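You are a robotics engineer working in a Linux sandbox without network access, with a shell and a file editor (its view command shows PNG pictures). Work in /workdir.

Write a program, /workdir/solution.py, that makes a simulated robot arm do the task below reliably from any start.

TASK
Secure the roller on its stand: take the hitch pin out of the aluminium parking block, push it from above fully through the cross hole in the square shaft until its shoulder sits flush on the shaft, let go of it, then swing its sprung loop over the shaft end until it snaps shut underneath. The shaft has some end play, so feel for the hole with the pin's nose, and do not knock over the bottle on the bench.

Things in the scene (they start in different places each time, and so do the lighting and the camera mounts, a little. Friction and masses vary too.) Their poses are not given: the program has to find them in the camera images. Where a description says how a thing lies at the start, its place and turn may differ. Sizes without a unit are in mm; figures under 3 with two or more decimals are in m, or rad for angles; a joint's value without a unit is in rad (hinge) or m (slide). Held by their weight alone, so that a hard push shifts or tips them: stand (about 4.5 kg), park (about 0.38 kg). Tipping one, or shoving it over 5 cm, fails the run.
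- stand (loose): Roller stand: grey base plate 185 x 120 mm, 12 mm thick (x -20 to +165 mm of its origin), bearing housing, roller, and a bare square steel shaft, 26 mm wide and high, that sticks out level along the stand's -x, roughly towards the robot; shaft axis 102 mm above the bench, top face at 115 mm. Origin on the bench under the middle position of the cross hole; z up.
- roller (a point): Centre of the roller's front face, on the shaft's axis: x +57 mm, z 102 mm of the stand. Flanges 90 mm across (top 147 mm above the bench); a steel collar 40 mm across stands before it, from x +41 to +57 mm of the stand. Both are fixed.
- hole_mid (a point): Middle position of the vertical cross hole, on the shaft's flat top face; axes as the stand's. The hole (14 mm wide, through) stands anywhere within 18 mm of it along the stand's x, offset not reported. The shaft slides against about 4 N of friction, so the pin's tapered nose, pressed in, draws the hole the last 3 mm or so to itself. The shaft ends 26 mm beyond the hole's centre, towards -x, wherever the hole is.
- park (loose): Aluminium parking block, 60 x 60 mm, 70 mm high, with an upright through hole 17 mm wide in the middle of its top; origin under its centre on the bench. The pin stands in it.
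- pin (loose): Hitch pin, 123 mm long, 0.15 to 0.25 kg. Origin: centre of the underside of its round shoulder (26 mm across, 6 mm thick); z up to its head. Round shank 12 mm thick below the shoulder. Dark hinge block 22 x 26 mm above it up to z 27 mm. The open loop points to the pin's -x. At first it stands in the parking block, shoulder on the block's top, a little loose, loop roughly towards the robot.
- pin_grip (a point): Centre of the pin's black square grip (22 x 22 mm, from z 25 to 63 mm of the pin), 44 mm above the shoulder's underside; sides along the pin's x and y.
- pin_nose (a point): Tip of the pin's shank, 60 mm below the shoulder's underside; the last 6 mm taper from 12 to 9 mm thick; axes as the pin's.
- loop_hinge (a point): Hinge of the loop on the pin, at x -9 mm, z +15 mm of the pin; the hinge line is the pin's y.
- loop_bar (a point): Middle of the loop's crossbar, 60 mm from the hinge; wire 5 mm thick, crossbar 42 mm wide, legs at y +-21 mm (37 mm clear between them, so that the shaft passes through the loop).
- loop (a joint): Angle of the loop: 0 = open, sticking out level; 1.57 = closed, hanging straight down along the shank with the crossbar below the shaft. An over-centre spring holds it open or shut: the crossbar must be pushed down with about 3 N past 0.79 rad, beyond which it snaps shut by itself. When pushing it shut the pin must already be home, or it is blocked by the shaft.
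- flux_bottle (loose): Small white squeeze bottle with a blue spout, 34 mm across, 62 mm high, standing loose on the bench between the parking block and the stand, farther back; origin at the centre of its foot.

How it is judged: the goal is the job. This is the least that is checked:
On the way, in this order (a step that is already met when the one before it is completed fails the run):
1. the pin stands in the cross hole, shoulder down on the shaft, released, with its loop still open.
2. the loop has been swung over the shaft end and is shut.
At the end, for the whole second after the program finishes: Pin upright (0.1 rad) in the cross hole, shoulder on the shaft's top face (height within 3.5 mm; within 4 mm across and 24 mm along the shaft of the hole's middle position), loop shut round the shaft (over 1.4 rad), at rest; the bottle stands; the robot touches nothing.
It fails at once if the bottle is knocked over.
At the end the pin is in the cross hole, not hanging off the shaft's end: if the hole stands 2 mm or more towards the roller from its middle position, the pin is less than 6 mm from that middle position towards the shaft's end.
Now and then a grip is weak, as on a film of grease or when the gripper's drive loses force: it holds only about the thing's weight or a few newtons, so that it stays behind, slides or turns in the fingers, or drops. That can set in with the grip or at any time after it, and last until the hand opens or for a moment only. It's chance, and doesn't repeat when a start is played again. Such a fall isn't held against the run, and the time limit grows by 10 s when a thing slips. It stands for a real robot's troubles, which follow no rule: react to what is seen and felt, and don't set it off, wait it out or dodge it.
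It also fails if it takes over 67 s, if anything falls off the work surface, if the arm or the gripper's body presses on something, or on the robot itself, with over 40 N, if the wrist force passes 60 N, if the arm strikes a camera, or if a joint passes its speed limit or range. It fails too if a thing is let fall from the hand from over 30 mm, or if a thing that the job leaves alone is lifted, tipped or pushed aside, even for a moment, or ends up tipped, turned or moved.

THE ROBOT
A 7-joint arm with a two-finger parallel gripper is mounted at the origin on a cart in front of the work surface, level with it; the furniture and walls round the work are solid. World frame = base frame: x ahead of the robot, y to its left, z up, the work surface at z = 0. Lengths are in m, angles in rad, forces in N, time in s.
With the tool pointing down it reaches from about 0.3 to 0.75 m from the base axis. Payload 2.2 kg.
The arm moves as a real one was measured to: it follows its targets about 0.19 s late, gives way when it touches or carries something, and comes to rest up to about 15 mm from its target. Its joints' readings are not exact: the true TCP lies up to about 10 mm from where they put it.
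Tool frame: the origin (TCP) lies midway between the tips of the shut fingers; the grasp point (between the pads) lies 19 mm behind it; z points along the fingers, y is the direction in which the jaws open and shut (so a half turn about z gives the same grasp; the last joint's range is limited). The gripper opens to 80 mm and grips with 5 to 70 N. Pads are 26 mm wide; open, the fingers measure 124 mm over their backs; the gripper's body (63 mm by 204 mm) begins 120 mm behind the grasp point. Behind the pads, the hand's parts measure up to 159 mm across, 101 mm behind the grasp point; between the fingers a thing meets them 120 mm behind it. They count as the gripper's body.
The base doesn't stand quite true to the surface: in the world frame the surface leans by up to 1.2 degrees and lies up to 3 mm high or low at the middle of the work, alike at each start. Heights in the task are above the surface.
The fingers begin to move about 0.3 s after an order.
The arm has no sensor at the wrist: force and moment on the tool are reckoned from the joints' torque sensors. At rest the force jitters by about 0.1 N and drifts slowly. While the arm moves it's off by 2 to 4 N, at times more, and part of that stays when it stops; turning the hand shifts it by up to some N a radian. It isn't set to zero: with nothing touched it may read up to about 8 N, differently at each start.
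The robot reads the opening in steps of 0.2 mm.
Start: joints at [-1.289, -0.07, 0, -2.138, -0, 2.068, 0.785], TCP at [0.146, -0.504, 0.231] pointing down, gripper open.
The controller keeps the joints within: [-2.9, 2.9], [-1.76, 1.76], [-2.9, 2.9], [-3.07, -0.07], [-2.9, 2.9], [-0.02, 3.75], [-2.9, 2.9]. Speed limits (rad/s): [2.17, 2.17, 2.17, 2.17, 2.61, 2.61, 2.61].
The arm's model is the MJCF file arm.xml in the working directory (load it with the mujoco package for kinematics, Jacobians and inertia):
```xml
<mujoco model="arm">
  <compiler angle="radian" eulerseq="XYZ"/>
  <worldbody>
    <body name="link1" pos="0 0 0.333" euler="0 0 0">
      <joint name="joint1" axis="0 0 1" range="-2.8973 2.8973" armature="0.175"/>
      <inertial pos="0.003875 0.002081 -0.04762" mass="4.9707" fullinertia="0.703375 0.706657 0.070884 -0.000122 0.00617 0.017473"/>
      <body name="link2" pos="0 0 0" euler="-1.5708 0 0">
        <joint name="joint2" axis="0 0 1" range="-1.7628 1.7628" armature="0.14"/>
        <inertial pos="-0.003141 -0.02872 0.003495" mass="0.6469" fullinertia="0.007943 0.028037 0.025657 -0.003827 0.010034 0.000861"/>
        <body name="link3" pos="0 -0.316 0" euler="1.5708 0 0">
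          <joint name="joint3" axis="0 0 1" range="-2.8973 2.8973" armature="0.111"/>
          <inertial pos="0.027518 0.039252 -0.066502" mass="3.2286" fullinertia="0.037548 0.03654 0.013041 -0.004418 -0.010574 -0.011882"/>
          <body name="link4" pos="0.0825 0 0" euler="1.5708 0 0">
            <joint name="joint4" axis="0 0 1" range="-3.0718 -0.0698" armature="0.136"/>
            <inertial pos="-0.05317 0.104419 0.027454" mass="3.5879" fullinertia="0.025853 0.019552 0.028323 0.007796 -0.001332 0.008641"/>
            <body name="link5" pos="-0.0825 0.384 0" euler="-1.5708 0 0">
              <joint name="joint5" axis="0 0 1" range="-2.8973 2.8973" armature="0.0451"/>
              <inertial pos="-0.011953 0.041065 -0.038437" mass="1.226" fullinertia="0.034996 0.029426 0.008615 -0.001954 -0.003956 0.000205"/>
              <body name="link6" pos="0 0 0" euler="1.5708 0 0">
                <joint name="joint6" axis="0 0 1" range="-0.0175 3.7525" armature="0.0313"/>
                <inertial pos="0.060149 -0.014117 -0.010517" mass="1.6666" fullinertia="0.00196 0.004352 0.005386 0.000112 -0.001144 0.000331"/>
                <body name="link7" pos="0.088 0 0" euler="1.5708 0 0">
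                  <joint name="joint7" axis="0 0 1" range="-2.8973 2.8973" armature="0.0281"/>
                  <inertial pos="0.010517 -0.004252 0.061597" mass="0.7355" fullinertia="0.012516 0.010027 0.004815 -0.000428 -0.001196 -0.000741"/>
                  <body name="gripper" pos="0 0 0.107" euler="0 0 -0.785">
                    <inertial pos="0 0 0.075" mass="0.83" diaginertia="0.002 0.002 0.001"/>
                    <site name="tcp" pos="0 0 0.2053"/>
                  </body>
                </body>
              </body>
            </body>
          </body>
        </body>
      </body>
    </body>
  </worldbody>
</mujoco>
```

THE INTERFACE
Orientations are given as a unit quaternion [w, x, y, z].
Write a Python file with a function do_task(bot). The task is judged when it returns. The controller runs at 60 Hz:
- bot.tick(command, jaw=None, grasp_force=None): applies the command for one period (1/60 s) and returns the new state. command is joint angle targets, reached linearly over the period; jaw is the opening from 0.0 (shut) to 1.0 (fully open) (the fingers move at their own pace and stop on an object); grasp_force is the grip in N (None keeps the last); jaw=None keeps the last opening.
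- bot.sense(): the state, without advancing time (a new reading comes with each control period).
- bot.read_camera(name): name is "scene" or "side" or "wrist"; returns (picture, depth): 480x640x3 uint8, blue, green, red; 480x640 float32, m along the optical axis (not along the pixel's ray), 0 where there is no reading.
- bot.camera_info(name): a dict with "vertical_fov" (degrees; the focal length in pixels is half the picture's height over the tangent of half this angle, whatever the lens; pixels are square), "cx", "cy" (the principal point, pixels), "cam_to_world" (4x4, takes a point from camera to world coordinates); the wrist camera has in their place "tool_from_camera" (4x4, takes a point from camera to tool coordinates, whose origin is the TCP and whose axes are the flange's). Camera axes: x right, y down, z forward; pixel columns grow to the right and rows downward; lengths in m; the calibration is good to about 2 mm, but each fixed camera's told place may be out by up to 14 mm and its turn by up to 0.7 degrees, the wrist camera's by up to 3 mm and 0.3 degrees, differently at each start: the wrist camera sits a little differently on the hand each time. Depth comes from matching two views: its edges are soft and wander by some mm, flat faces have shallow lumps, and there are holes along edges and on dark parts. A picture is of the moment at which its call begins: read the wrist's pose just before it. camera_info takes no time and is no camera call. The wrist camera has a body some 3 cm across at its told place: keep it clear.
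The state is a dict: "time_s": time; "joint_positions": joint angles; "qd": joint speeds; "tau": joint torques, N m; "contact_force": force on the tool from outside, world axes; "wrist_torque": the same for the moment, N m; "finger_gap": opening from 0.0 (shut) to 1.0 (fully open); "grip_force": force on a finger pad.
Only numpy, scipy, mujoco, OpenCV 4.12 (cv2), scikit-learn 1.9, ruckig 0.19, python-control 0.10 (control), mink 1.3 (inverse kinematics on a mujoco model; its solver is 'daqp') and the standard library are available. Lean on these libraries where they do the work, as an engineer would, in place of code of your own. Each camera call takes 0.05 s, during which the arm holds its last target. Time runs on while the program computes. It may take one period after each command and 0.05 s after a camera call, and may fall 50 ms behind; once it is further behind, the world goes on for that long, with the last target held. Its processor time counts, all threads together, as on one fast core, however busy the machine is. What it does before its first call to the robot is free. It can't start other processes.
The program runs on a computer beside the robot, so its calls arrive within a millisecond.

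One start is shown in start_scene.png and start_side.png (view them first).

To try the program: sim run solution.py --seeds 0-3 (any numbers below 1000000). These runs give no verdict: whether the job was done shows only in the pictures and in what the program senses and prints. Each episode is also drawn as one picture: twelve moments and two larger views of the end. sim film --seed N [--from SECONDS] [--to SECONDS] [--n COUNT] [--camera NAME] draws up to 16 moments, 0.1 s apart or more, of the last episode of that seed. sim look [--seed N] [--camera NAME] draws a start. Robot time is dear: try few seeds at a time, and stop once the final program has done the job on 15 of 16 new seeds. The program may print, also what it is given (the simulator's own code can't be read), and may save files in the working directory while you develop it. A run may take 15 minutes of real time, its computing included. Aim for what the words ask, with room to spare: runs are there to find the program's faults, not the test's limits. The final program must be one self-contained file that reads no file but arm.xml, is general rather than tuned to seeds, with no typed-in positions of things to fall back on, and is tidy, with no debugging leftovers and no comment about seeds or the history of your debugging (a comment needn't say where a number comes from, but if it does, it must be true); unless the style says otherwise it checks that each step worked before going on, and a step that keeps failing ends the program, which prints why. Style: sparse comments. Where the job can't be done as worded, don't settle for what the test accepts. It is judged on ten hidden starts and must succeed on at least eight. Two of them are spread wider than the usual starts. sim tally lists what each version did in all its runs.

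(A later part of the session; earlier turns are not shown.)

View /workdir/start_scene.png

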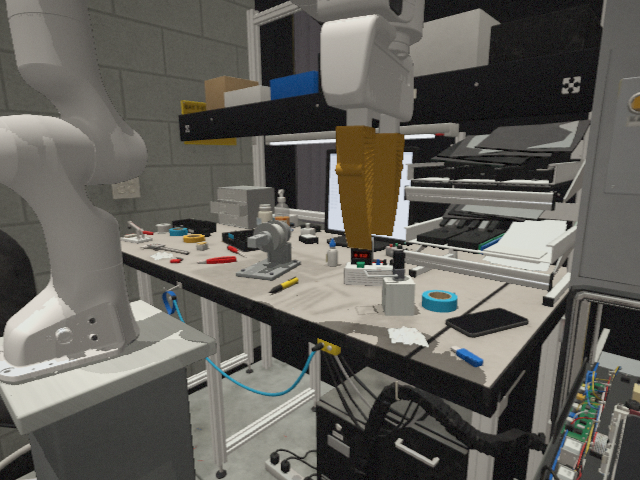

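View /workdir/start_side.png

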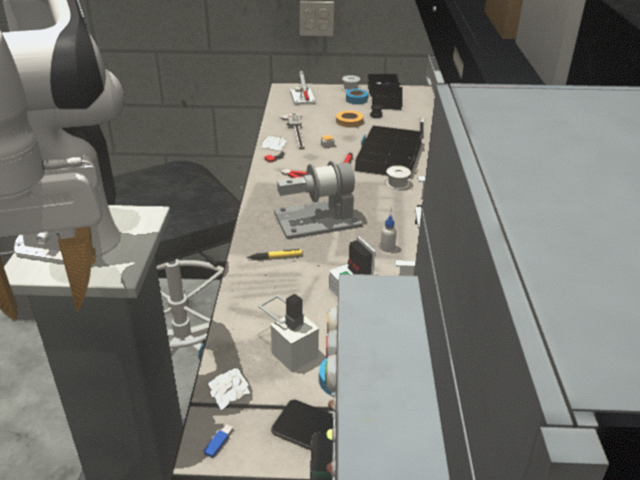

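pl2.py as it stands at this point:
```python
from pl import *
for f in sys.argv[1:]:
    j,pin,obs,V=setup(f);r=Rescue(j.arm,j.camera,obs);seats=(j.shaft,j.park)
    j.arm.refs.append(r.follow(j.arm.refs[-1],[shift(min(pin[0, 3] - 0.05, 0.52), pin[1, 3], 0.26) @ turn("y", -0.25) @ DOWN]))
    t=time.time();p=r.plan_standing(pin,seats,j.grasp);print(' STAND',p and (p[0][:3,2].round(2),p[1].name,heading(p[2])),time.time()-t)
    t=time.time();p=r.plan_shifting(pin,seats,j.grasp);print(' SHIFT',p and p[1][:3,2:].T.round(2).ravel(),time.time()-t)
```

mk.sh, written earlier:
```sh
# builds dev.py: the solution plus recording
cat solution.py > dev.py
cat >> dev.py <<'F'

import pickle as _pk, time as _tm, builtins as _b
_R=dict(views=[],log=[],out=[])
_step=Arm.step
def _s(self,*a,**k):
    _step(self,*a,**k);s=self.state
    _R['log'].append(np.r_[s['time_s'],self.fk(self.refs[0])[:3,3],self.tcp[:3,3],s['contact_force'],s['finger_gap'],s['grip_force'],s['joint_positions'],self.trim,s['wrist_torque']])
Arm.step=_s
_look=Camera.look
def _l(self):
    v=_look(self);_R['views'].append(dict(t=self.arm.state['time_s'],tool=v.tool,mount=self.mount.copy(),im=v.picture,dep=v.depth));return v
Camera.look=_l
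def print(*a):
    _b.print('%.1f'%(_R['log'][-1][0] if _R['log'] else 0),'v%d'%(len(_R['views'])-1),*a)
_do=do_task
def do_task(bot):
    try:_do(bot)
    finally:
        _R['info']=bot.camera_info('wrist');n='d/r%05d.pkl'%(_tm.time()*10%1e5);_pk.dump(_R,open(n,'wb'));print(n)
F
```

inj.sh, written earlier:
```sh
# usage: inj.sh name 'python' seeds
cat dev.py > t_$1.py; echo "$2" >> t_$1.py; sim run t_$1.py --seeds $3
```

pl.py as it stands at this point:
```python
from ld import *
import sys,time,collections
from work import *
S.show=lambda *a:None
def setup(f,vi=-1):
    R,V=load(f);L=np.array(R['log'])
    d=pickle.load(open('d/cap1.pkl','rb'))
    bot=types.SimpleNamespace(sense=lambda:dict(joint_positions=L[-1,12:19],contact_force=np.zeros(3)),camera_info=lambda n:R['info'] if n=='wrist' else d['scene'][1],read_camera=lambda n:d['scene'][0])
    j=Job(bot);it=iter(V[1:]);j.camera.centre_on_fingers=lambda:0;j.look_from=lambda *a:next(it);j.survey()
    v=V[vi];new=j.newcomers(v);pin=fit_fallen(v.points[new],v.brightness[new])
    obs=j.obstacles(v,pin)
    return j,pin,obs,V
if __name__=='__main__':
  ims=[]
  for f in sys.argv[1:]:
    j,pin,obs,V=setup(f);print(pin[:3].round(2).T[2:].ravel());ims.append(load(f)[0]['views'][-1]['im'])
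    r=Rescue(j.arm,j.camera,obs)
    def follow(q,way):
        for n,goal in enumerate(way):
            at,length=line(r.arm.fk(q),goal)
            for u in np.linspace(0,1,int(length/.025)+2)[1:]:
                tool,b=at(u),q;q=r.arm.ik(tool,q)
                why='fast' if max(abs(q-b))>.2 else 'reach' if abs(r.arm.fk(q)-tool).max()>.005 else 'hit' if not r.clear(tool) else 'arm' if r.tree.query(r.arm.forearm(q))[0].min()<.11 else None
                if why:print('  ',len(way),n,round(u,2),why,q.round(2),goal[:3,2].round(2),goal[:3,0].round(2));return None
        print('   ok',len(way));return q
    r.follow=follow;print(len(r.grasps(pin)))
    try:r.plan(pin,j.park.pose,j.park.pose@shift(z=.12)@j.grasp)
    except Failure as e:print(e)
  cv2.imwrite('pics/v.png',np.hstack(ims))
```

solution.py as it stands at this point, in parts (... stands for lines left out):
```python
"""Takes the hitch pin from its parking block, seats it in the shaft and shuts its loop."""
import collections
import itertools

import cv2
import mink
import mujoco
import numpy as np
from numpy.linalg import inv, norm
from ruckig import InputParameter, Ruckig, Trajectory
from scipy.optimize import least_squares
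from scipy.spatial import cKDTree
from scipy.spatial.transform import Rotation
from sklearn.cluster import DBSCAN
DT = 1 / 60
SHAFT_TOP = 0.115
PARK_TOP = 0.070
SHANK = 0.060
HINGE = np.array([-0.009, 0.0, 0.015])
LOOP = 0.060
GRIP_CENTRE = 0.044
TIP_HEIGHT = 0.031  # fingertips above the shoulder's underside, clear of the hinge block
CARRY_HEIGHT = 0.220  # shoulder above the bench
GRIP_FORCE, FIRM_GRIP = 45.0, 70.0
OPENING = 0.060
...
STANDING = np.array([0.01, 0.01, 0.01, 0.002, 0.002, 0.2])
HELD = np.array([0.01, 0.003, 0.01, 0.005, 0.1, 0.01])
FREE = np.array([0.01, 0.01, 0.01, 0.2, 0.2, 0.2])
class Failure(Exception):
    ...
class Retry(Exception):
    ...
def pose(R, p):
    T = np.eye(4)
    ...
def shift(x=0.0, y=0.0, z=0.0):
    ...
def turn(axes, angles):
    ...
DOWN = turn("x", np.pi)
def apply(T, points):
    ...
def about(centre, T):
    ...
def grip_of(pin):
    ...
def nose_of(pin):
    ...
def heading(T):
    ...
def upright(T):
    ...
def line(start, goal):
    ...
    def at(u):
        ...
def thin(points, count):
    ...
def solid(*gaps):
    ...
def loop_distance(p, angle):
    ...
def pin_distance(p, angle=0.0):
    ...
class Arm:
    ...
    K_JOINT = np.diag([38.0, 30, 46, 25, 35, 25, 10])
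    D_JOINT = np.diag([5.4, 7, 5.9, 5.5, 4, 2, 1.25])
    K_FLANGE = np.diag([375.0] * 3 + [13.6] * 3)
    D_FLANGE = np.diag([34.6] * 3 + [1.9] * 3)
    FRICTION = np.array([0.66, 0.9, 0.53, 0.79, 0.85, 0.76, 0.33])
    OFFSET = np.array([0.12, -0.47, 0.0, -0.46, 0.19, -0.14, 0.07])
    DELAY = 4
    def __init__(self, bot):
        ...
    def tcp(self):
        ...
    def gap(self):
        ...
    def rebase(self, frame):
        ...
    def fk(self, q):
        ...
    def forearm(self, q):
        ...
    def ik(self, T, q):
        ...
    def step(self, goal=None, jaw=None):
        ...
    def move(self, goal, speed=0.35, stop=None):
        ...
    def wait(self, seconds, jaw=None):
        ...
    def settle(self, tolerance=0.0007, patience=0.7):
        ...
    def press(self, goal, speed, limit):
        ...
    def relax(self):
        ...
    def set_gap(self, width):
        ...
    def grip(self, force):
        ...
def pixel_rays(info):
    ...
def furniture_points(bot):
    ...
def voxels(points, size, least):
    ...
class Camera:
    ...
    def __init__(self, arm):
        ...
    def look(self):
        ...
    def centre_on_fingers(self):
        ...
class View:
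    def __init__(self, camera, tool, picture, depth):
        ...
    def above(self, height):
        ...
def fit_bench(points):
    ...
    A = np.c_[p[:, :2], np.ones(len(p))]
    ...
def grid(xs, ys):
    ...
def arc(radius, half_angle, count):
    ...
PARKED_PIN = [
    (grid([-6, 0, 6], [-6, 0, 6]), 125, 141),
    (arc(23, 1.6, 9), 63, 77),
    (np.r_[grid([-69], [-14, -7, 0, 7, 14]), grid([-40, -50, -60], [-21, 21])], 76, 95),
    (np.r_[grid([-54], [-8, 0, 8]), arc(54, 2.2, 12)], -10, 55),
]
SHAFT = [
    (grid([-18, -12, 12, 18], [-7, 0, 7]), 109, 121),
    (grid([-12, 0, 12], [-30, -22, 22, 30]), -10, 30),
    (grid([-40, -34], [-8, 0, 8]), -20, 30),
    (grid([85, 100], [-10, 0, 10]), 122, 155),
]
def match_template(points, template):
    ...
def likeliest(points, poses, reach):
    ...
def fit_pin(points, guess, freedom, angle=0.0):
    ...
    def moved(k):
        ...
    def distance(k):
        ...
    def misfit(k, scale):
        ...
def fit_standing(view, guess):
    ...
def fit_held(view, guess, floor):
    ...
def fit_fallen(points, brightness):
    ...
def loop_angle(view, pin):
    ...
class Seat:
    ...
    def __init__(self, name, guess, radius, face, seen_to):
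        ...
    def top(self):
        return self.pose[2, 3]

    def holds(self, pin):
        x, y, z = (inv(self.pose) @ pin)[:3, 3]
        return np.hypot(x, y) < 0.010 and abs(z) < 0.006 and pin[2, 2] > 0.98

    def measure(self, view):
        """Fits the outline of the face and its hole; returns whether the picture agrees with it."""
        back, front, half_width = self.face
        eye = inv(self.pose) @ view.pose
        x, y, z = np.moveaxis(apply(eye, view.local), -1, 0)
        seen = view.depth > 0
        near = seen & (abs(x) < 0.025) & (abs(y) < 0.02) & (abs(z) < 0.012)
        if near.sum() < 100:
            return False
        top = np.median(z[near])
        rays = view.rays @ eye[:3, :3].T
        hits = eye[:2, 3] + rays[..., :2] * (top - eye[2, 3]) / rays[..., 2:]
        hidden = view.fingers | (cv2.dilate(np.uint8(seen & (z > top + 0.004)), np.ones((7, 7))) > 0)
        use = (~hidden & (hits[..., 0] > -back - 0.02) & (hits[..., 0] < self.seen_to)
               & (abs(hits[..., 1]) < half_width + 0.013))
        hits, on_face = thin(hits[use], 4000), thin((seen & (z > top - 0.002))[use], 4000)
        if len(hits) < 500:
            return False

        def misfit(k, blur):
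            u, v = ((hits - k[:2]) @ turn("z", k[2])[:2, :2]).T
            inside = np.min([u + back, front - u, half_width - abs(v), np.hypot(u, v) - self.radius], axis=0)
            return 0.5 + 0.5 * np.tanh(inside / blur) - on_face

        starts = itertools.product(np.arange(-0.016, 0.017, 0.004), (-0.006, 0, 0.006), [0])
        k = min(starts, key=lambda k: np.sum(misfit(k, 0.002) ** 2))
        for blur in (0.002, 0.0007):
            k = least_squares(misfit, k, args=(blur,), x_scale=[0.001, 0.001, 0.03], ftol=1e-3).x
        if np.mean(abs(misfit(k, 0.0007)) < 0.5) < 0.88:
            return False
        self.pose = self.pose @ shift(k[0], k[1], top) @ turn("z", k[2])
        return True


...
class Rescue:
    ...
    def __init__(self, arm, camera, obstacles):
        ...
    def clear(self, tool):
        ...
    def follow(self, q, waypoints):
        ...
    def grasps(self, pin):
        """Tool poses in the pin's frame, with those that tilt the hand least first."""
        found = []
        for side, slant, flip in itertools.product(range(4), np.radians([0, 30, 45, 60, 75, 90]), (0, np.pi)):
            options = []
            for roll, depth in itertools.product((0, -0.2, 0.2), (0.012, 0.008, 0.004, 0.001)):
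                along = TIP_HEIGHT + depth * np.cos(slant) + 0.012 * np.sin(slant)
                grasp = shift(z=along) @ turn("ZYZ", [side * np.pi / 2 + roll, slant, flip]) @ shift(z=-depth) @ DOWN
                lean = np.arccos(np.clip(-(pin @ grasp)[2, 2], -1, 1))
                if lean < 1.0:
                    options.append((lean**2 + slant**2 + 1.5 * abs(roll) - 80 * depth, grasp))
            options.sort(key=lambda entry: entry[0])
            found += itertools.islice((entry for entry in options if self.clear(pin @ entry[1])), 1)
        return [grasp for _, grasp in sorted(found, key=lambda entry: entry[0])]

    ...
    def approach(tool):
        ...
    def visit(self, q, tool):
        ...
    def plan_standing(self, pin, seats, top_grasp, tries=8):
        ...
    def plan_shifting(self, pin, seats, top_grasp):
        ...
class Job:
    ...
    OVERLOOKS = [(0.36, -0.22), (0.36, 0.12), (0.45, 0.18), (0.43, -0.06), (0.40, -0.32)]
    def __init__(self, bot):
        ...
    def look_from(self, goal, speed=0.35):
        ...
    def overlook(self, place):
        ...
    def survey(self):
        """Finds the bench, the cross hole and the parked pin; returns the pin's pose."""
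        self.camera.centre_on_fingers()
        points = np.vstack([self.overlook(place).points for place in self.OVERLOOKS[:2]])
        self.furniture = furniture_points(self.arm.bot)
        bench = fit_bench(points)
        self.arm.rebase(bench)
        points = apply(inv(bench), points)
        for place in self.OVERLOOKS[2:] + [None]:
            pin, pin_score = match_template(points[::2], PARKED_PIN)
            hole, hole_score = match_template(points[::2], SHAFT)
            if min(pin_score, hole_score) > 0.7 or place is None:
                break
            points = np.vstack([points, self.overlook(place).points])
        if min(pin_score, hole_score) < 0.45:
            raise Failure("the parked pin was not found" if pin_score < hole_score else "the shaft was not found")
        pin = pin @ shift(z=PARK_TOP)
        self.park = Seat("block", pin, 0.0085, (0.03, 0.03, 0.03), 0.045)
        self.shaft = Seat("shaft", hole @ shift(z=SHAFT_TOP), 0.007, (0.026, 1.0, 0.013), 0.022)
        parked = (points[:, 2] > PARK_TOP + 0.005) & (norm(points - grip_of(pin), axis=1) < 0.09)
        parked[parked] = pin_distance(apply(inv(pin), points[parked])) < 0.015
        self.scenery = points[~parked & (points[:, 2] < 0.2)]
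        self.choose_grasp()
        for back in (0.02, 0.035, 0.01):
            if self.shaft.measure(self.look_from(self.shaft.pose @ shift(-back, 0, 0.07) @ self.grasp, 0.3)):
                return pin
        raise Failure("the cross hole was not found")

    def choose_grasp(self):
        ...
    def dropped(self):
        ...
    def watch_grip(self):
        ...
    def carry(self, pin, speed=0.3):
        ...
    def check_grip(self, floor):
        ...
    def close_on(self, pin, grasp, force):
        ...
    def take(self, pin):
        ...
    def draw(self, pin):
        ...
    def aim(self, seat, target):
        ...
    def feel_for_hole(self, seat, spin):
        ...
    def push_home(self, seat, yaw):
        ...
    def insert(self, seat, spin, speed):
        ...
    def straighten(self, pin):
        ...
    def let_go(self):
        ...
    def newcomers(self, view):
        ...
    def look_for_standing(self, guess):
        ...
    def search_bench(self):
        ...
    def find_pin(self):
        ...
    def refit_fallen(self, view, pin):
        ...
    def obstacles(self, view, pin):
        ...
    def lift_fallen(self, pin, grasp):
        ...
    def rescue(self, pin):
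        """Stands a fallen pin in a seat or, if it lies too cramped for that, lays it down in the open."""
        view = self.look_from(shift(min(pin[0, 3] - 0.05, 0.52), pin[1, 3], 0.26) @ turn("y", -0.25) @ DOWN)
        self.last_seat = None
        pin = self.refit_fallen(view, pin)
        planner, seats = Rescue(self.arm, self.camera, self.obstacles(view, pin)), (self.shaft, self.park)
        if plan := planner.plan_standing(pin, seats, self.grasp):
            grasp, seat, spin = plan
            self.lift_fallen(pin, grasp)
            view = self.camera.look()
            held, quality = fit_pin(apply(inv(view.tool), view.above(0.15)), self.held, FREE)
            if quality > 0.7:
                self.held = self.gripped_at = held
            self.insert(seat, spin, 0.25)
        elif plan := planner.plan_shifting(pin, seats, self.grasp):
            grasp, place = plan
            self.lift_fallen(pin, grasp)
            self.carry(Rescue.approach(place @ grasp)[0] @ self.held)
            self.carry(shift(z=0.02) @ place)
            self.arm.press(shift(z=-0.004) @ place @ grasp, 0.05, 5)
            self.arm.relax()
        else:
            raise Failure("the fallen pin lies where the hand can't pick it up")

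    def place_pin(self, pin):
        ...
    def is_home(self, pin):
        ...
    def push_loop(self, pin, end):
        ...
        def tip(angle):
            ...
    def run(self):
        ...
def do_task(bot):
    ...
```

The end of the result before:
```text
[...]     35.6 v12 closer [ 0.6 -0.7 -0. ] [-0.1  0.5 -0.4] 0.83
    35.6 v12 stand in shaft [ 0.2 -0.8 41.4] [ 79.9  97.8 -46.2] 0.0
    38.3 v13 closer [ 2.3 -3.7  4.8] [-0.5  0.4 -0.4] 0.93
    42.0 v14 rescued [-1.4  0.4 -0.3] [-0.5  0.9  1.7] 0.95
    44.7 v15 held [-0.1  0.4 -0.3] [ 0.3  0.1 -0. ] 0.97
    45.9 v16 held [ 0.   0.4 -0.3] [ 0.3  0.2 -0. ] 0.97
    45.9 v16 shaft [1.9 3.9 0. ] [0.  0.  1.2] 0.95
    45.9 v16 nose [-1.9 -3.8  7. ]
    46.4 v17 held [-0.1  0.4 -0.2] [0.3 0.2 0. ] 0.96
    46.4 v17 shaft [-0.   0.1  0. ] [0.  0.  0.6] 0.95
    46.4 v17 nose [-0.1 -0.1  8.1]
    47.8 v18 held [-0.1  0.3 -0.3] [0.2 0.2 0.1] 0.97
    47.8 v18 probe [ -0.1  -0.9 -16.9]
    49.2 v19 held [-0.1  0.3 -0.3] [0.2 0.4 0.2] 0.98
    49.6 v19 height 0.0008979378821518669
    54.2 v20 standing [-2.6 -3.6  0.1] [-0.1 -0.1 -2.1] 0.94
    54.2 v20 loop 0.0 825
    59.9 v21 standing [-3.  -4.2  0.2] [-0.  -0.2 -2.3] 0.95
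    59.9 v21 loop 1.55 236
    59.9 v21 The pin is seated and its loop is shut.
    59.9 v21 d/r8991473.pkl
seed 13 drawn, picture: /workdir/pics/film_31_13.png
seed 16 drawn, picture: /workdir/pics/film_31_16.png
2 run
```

```bash
cd /workdir; python - <<'E'
s=open('work.py').read()
s=s.replace("import collections\n","import collections\nimport copy\n")
s=s.replace('''    def measure(self, view):
        """Fits the outline of the face and its hole; returns whether the picture agrees with it."""''','''    def measure(self, view, doubt=0.012):
        """Fits the outline of the face and its hole; returns whether it was found within `doubt` of its pose."""''')
s=s.replace("        if np.mean(abs(misfit(k, 0.0007)) < 0.5) < 0.88:\n","        if np.mean(abs(misfit(k, 0.0007)) < 0.5) < 0.88 or norm(k * [1, 1, 0.04]) > doubt:\n")
s=s.replace('''            if self.shaft.measure(self.look_from(self.shaft.pose @ shift(-back, 0, 0.07) @ self.grasp, 0.3)):
''','''            view = self.look_from(self.shaft.pose @ shift(-back, 0, 0.07) @ self.grasp, 0.3)
            if self.shaft.measure(view, doubt=0.03):
''')
s=s.replace("            self.insert(seat, spin, 0.25)","            # The joints' errors differ with the hand tilted, so what is measured there stays in a copy.\n            self.insert(copy.copy(seat), spin, 0.25)")
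s=s.replace('''                if lean < 1.0:
''','''                sees_hole = (grasp @ self.camera.mount)[2, 3] > 0.1
                if lean < 1.0 and sees_hole:
''')
open('work.py','w').write(s)
E
sed -i 's/dep=v.depth/dep=v.depth.astype("f2") if len(_R["views"])>14 else v.depth/; s/_pk.dump(_R,/_R["views"]=_R["views"][:26];_pk.dump(_R,/' mk.sh; sh mk.sh
python pl2.py d/r8762690.pkl d/r8273820.pkl d/r8620294.pkl d/r8620767.pkl d/r8272842.pkl | grep -E "STAND|SHIFT"
sh inj.sh behind '
_c=Job.carry;_n=[0]
def _cc(self,pin,speed=.3):
    _n[0]+=1
    if _n[0] in (1,3):
        st=self.arm.step;k=[0];n=_n[0]
        def s2(goal=None,jaw=None):
            k[0]+=1
            if k[0]==1: jaw=.3
            if k[0]==(12 if n==1 else 16): jaw=0.
            st(goal,jaw)
        self.arm.step=s2
    _c(self,pin,speed)
Job.carry=_cc
_a=Job.aim;_m=[0]
def _aa(self,seat,target):
    _a(self,seat,target);_m[0]+=1
    if _m[0]<3: seat.pose=seat.pose@shift(-.005,.001 if _m[0]==1 else .004)
Job.aim=_aa
' 17 | grep -v "fallen [0-9]" > o1.txt &
sh inj.sh lean '
_g=Job.choose_grasp
def _gg(self):
    lean=.24;self.grasp = shift(z=TIP_HEIGHT + 0.019 + 0.013 * lean) @ turn("y", -lean) @ shift(z=-0.019) @ DOWN
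Job.choose_grasp=_gg
_i=Job.insert
Job.insert=lambda s,seat,spin,speed:_i(s,seat,turn("z",.4),speed)
' 0 > o2.txt; wait; cat o1.txt o2.txt
```

```text
 STAND None 0.10256266593933105
 SHIFT None 0.10966968536376953
 STAND (array([ 1., -0., -0.]), 'block', np.float64(0.9)) 0.10444903373718262
 SHIFT [-0.7  -0.7   0.18  0.51 -0.06  0.01] 0.1957244873046875
 STAND None 0.044933319091796875
 SHIFT [-0.   -1.   -0.04  0.42 -0.17  0.02] 0.16248416900634766
 STAND None 0.01871800422668457
 SHIFT None 1.6022112369537354
 STAND None 0.02353191375732422
 SHIFT None 2.2178452014923096
seed 17: ran (39.69 s, 0.11 s of it while the program computed)
  peaks (forces smoothed over 0.04 s; joint_speed as a share of its limit): {'wrist_N': 9.53, 'joint_speed': 0.74}
  printed:
    3.5 v2 survey 0.8368686868686868 1.0 [ 0.4515 -0.2645] 0.04000000000000137 [0.4335 0.0355] -0.16999999999999882
    3.5 v2 lean 0.0
    5.0 v3 shaft [10.6  0.7 -2.9] [0.  0.  3.6] 0.97
    7.4 v4 standing [-0.3 -2.9 -3.2] [-0.2  0.  -2.4] 0.94
    8.7 v5 standing [-0.1  0.8 -0.3] [-0.2  0.2  0.5] 0.94
    10.3 v6 held [ -0.8   0.2 -18.8] [-0.2  0.4 -1.9] 0.96
    10.9 v7 held [ -1.5   0.  -19.8] [-0.   0.9 -0.8] 0.97
    11.4 v7 height 0.00012232911156971615
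    11.4 v7 Trying again: the pin slid in the fingers
    13.5 v8 standing [ 1.6 -2.4  0.4] [-0.2  0.1 -0.9] 0.91
    13.5 v8 loop 0.0 869
    14.2 v9 standing [ 0.  -0.1 -0.1] [-0.2  0.1 -0.1] 0.92
    15.4 v10 standing [ 0.   0.8 -0.3] [-0.2  0.2  0.4] 0.94
    17.0 v11 held [-0.2 -0.4 -0. ] [-0.1  0.5  0.6] 0.96
    17.8 v11 Trying again: the pin has left the fingers
    20.6 v12 standing [-1.8  2.5  0.1] [-0.3  0.2  3.2] 0.91
    20.6 v12 loop 0.0 913
    21.4 v13 standing [ 0.4 -0.1 -0.1] [-0.2  0.1 -0.1] 0.92
    22.4 v14 standing [ 0.   0.7 -0.2] [-0.2  0.1 -0.3] 0.94
    24.0 v15 held [-0.   0.9  0.2] [0.1 0.1 0.6] 0.96
    25.0 v16 held [-0.2 -0.4  0.2] [0.1 0.3 0.5] 0.96
    26.4 v17 held [-0.1  0.   0.3] [-0.1  0.2  0.4] 0.96
    27.4 v18 held [-0.1  0.4  0.2] [-0.2  0.2  0.5] 0.96
    27.4 v18 shaft [ 0.8 -0.3 -0.2] [0.  0.  0.6] 0.96
    27.4 v18 nose [-1.   0.2  7.5]
    28.7 v19 held [-0.1  0.   0.2] [-0.2  0.3  1.1] 0.96
    28.7 v19 probe [  1.5  -0.1 -17.4]
    30.3 v20 held [-0.3  0.8  0.3] [-0.1  0.5  0.5] 0.98
    30.7 v20 height -0.00041597619806890695
    32.6 v21 standing [ 3.5 -0.3 -0. ] [-0.1 -0.1 -1.1] 0.94
    32.6 v21 loop 0.0 830
    38.3 v22 standing [ 2.7 -0.  -0.1] [ 0.  -0.1 -2. ] 0.94
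    38.3 v22 loop 1.6 218
    38.3 v22 The pin is seated and its loop is shut.
    38.3 v22 d/r9094299.pkl
seed 17 drawn, picture: /workdir/pics/film_32_17.png
1 run
seed 0: ran (32.51 s, 0.17 s of it while the program computed)
  peaks (forces smoothed over 0.04 s; joint_speed as a share of its limit): {'wrist_N': 8.38, 'joint_speed': 0.74}
  printed:
    3.5 v2 survey 0.8833333333333333 0.9583333333333334 [ 0.6105 -0.0365] 0.46000000000000174 [0.5895 0.1375] -0.44999999999999907
    5.5 v3 shaft [10.5  6.7 -2.1] [0. 0. 6.] 0.97
    7.8 v4 standing [-6.4 -8.9 -2.3] [-0.1  0.2 -1.7] 0.93
    8.9 v5 standing [-0.1  0.5 -0.2] [-0.2  0.2  0. ] 0.92
    10.4 v6 held [0.2 0.4 0.2] [-0.1  0.2  0.3] 0.95
    11.3 v7 held [ 0.2 -0.4  0.2] [-0.2  0.3  0.4] 0.95
    12.4 v8 held [0.4 0.3 0.2] [-0.   0.1  0.1] 0.95
    13.7 v9 held [ 0.2 -0.3  0.2] [-0.1  0.2  0.6] 0.94
    13.7 v9 shaft [-24.4  -4.3  -0. ] [0.  0.  3.4] 0.97
    13.7 v9 nose [-0.7 -0.6  7.1]
    15.0 v10 held [0.2 0.  0.2] [-0.1  0.3  0.4] 0.94
    15.0 v10 probe [ -1.   -0.6 -17.6]
    16.5 v11 held [-0.1 -0.4  0.2] [-0.1  0.7  0.2] 0.95
    16.9 v11 height -0.00017070141062706934
    18.7 v12 standing [-0.7 -1.1 -0.2] [-0.  -0.1 -0.5] 0.91
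    18.7 v12 loop 0.0 857
    19.4 v13 standing [ 0.1 -0.3 -0.1] [-0.1 -0.2  0. ] 0.94
    20.5 v14 standing [-0.5  0.3 -0.2] [-0.  -0.  -0.1] 0.95
    23.1 v15 held [-0.2  0.   0.3] [-0.  -0.1  0.1] 0.97
    23.5 v15 height -0.000288517841521882
    25.3 v16 standing [-0.8 -0.5 -0.1] [ 0.  -0.2 -0.3] 0.91
    25.3 v16 loop 0.0 906
    31.1 v17 standing [-1.2 -0.2 -0.1] [-0.  -0.2 -2. ] 0.94
    31.1 v17 loop 1.6 92
    31.1 v17 The pin is seated and its loop is shut.
    31.1 v17 d/r9086025.pkl
seed 0 drawn, picture: /workdir/pics/film_33_0.png
1 run
```

```bash
cd /workdir; python - <<'E'
s=open('work.py').read()
s=s.replace("[2, 3] > 0.1\n","[2, 3] > 0.05\n")
s=s.replace('''        if np.mean(abs(misfit(k, 0.0007)) < 0.5) < 0.88 or norm(k * [1, 1, 0.04]) > doubt:
''','''        agreement = np.mean(abs(misfit(k, 0.0007)) < 0.5)
        in_hole = on_face[norm(hits - k[:2], axis=1) < self.radius]
        print('   in hole', len(in_hole), in_hole.sum(), len(hits)) #D
        hole_seen = len(in_hole) > 40 and in_hole.mean() < 0.35
        if agreement < 0.88 or not hole_seen or norm(k * [1, 1, 0.04]) > doubt:
''')
open('work.py','w').write(s)
E
python pl2.py d/r8762690.pkl d/r8273820.pkl d/r8620294.pkl d/r8620767.pkl d/r8272842.pkl | grep -E "STAND|SHIFT"
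python - <<'E'
from pl import *
import importlib
S.show=lambda n,T,s:print(n,(T[:3,3]*1e3).round(1),round(heading(T),3),round(s,2))
for f,ids in (('d/r8991473.pkl',(15,16,17)),('d/r9086025.pkl',(8,9)),('d/r9094299.pkl',(17,18))):
    R,V=load(f);d=pickle.load(open('d/cap1.pkl','rb'))
    bot=types.SimpleNamespace(sense=lambda:dict(joint_positions=np.array(R['log'][-1][12:19]),contact_force=np.zeros(3)),camera_info=lambda n:R['info'] if n=='wrist' else d['scene'][1],read_camera=lambda n:d['scene'][0])
    j=Job(bot);it=iter(V[1:]);j.camera.centre_on_fingers=lambda:0;j.look_from=lambda *a:next(it);j.survey()
    for i in ids:print(i,copy.copy(j.shaft).measure(V[i]))
E
```

```text
 STAND None 0.10559701919555664
 SHIFT None 0.1151587963104248
 STAND (array([ 1., -0., -0.]), 'block', np.float64(0.9)) 0.15159845352172852
 SHIFT [-0.7  -0.7   0.18  0.51 -0.06  0.01] 0.2848196029663086
 STAND None 0.07295703887939453
 SHIFT [-0.   -1.   -0.04  0.42 -0.17  0.02] 0.23549580574035645
 STAND None 0.03419828414916992
 SHIFT [-0.71 -0.71 -0.04  0.54 -0.03  0.02] 0.3494105339050293
 STAND None 0.04186415672302246
 SHIFT [-0.71 -0.71 -0.04  0.45  0.22  0.02] 0.9580788612365723
survey 0.8434343434343434 1.0 [ 0.4785 -0.2405] -0.8699999999999994 [0.4515 0.1675] -0.30999999999999894
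lean 0.0
shaft [-2.6  0.5 -0.1] 0.185 0.96
   in hole 189 1 4212
shaft [2.4 3.1 1.2] 0.013 0.97
   in hole 437 48 6093
15 True
shaft [1.9 3.9 0. ] 0.02 0.95
   in hole 197 66 4275
16 True
shaft [ 1.8  3.9 -0.1] 0.022 0.95
   in hole 187 58 4087
17 True
survey 0.8833333333333333 0.9583333333333334 [ 0.6105 -0.0365] 0.46000000000000174 [0.5895 0.1375] -0.44999999999999907
lean 0.0
shaft [10.5  6.7 -2.1] 0.104 0.97
   in hole 175 0 4016
shaft [ 1.3 -2.1 -0. ] 0.015 0.96
   in hole 96 4 2135
8 True
shaft [-24.4  -4.3  -0. ] 0.059 0.97
   in hole 1 0 2223
9 False
survey 0.8368686868686868 1.0 [ 0.4515 -0.2645] 0.04000000000000137 [0.4335 0.0355] -0.16999999999999882
lean 0.0
shaft [10.6  0.7 -2.9] 0.063 0.97
   in hole 191 3 4174
shaft [ 0.4 -0.6 -0. ] -0.007 0.95
   in hole 291 4 4125
17 True
shaft [ 0.8 -0.3 -0.2] 0.009 0.96
   in hole 110 3 3899
18 True
```

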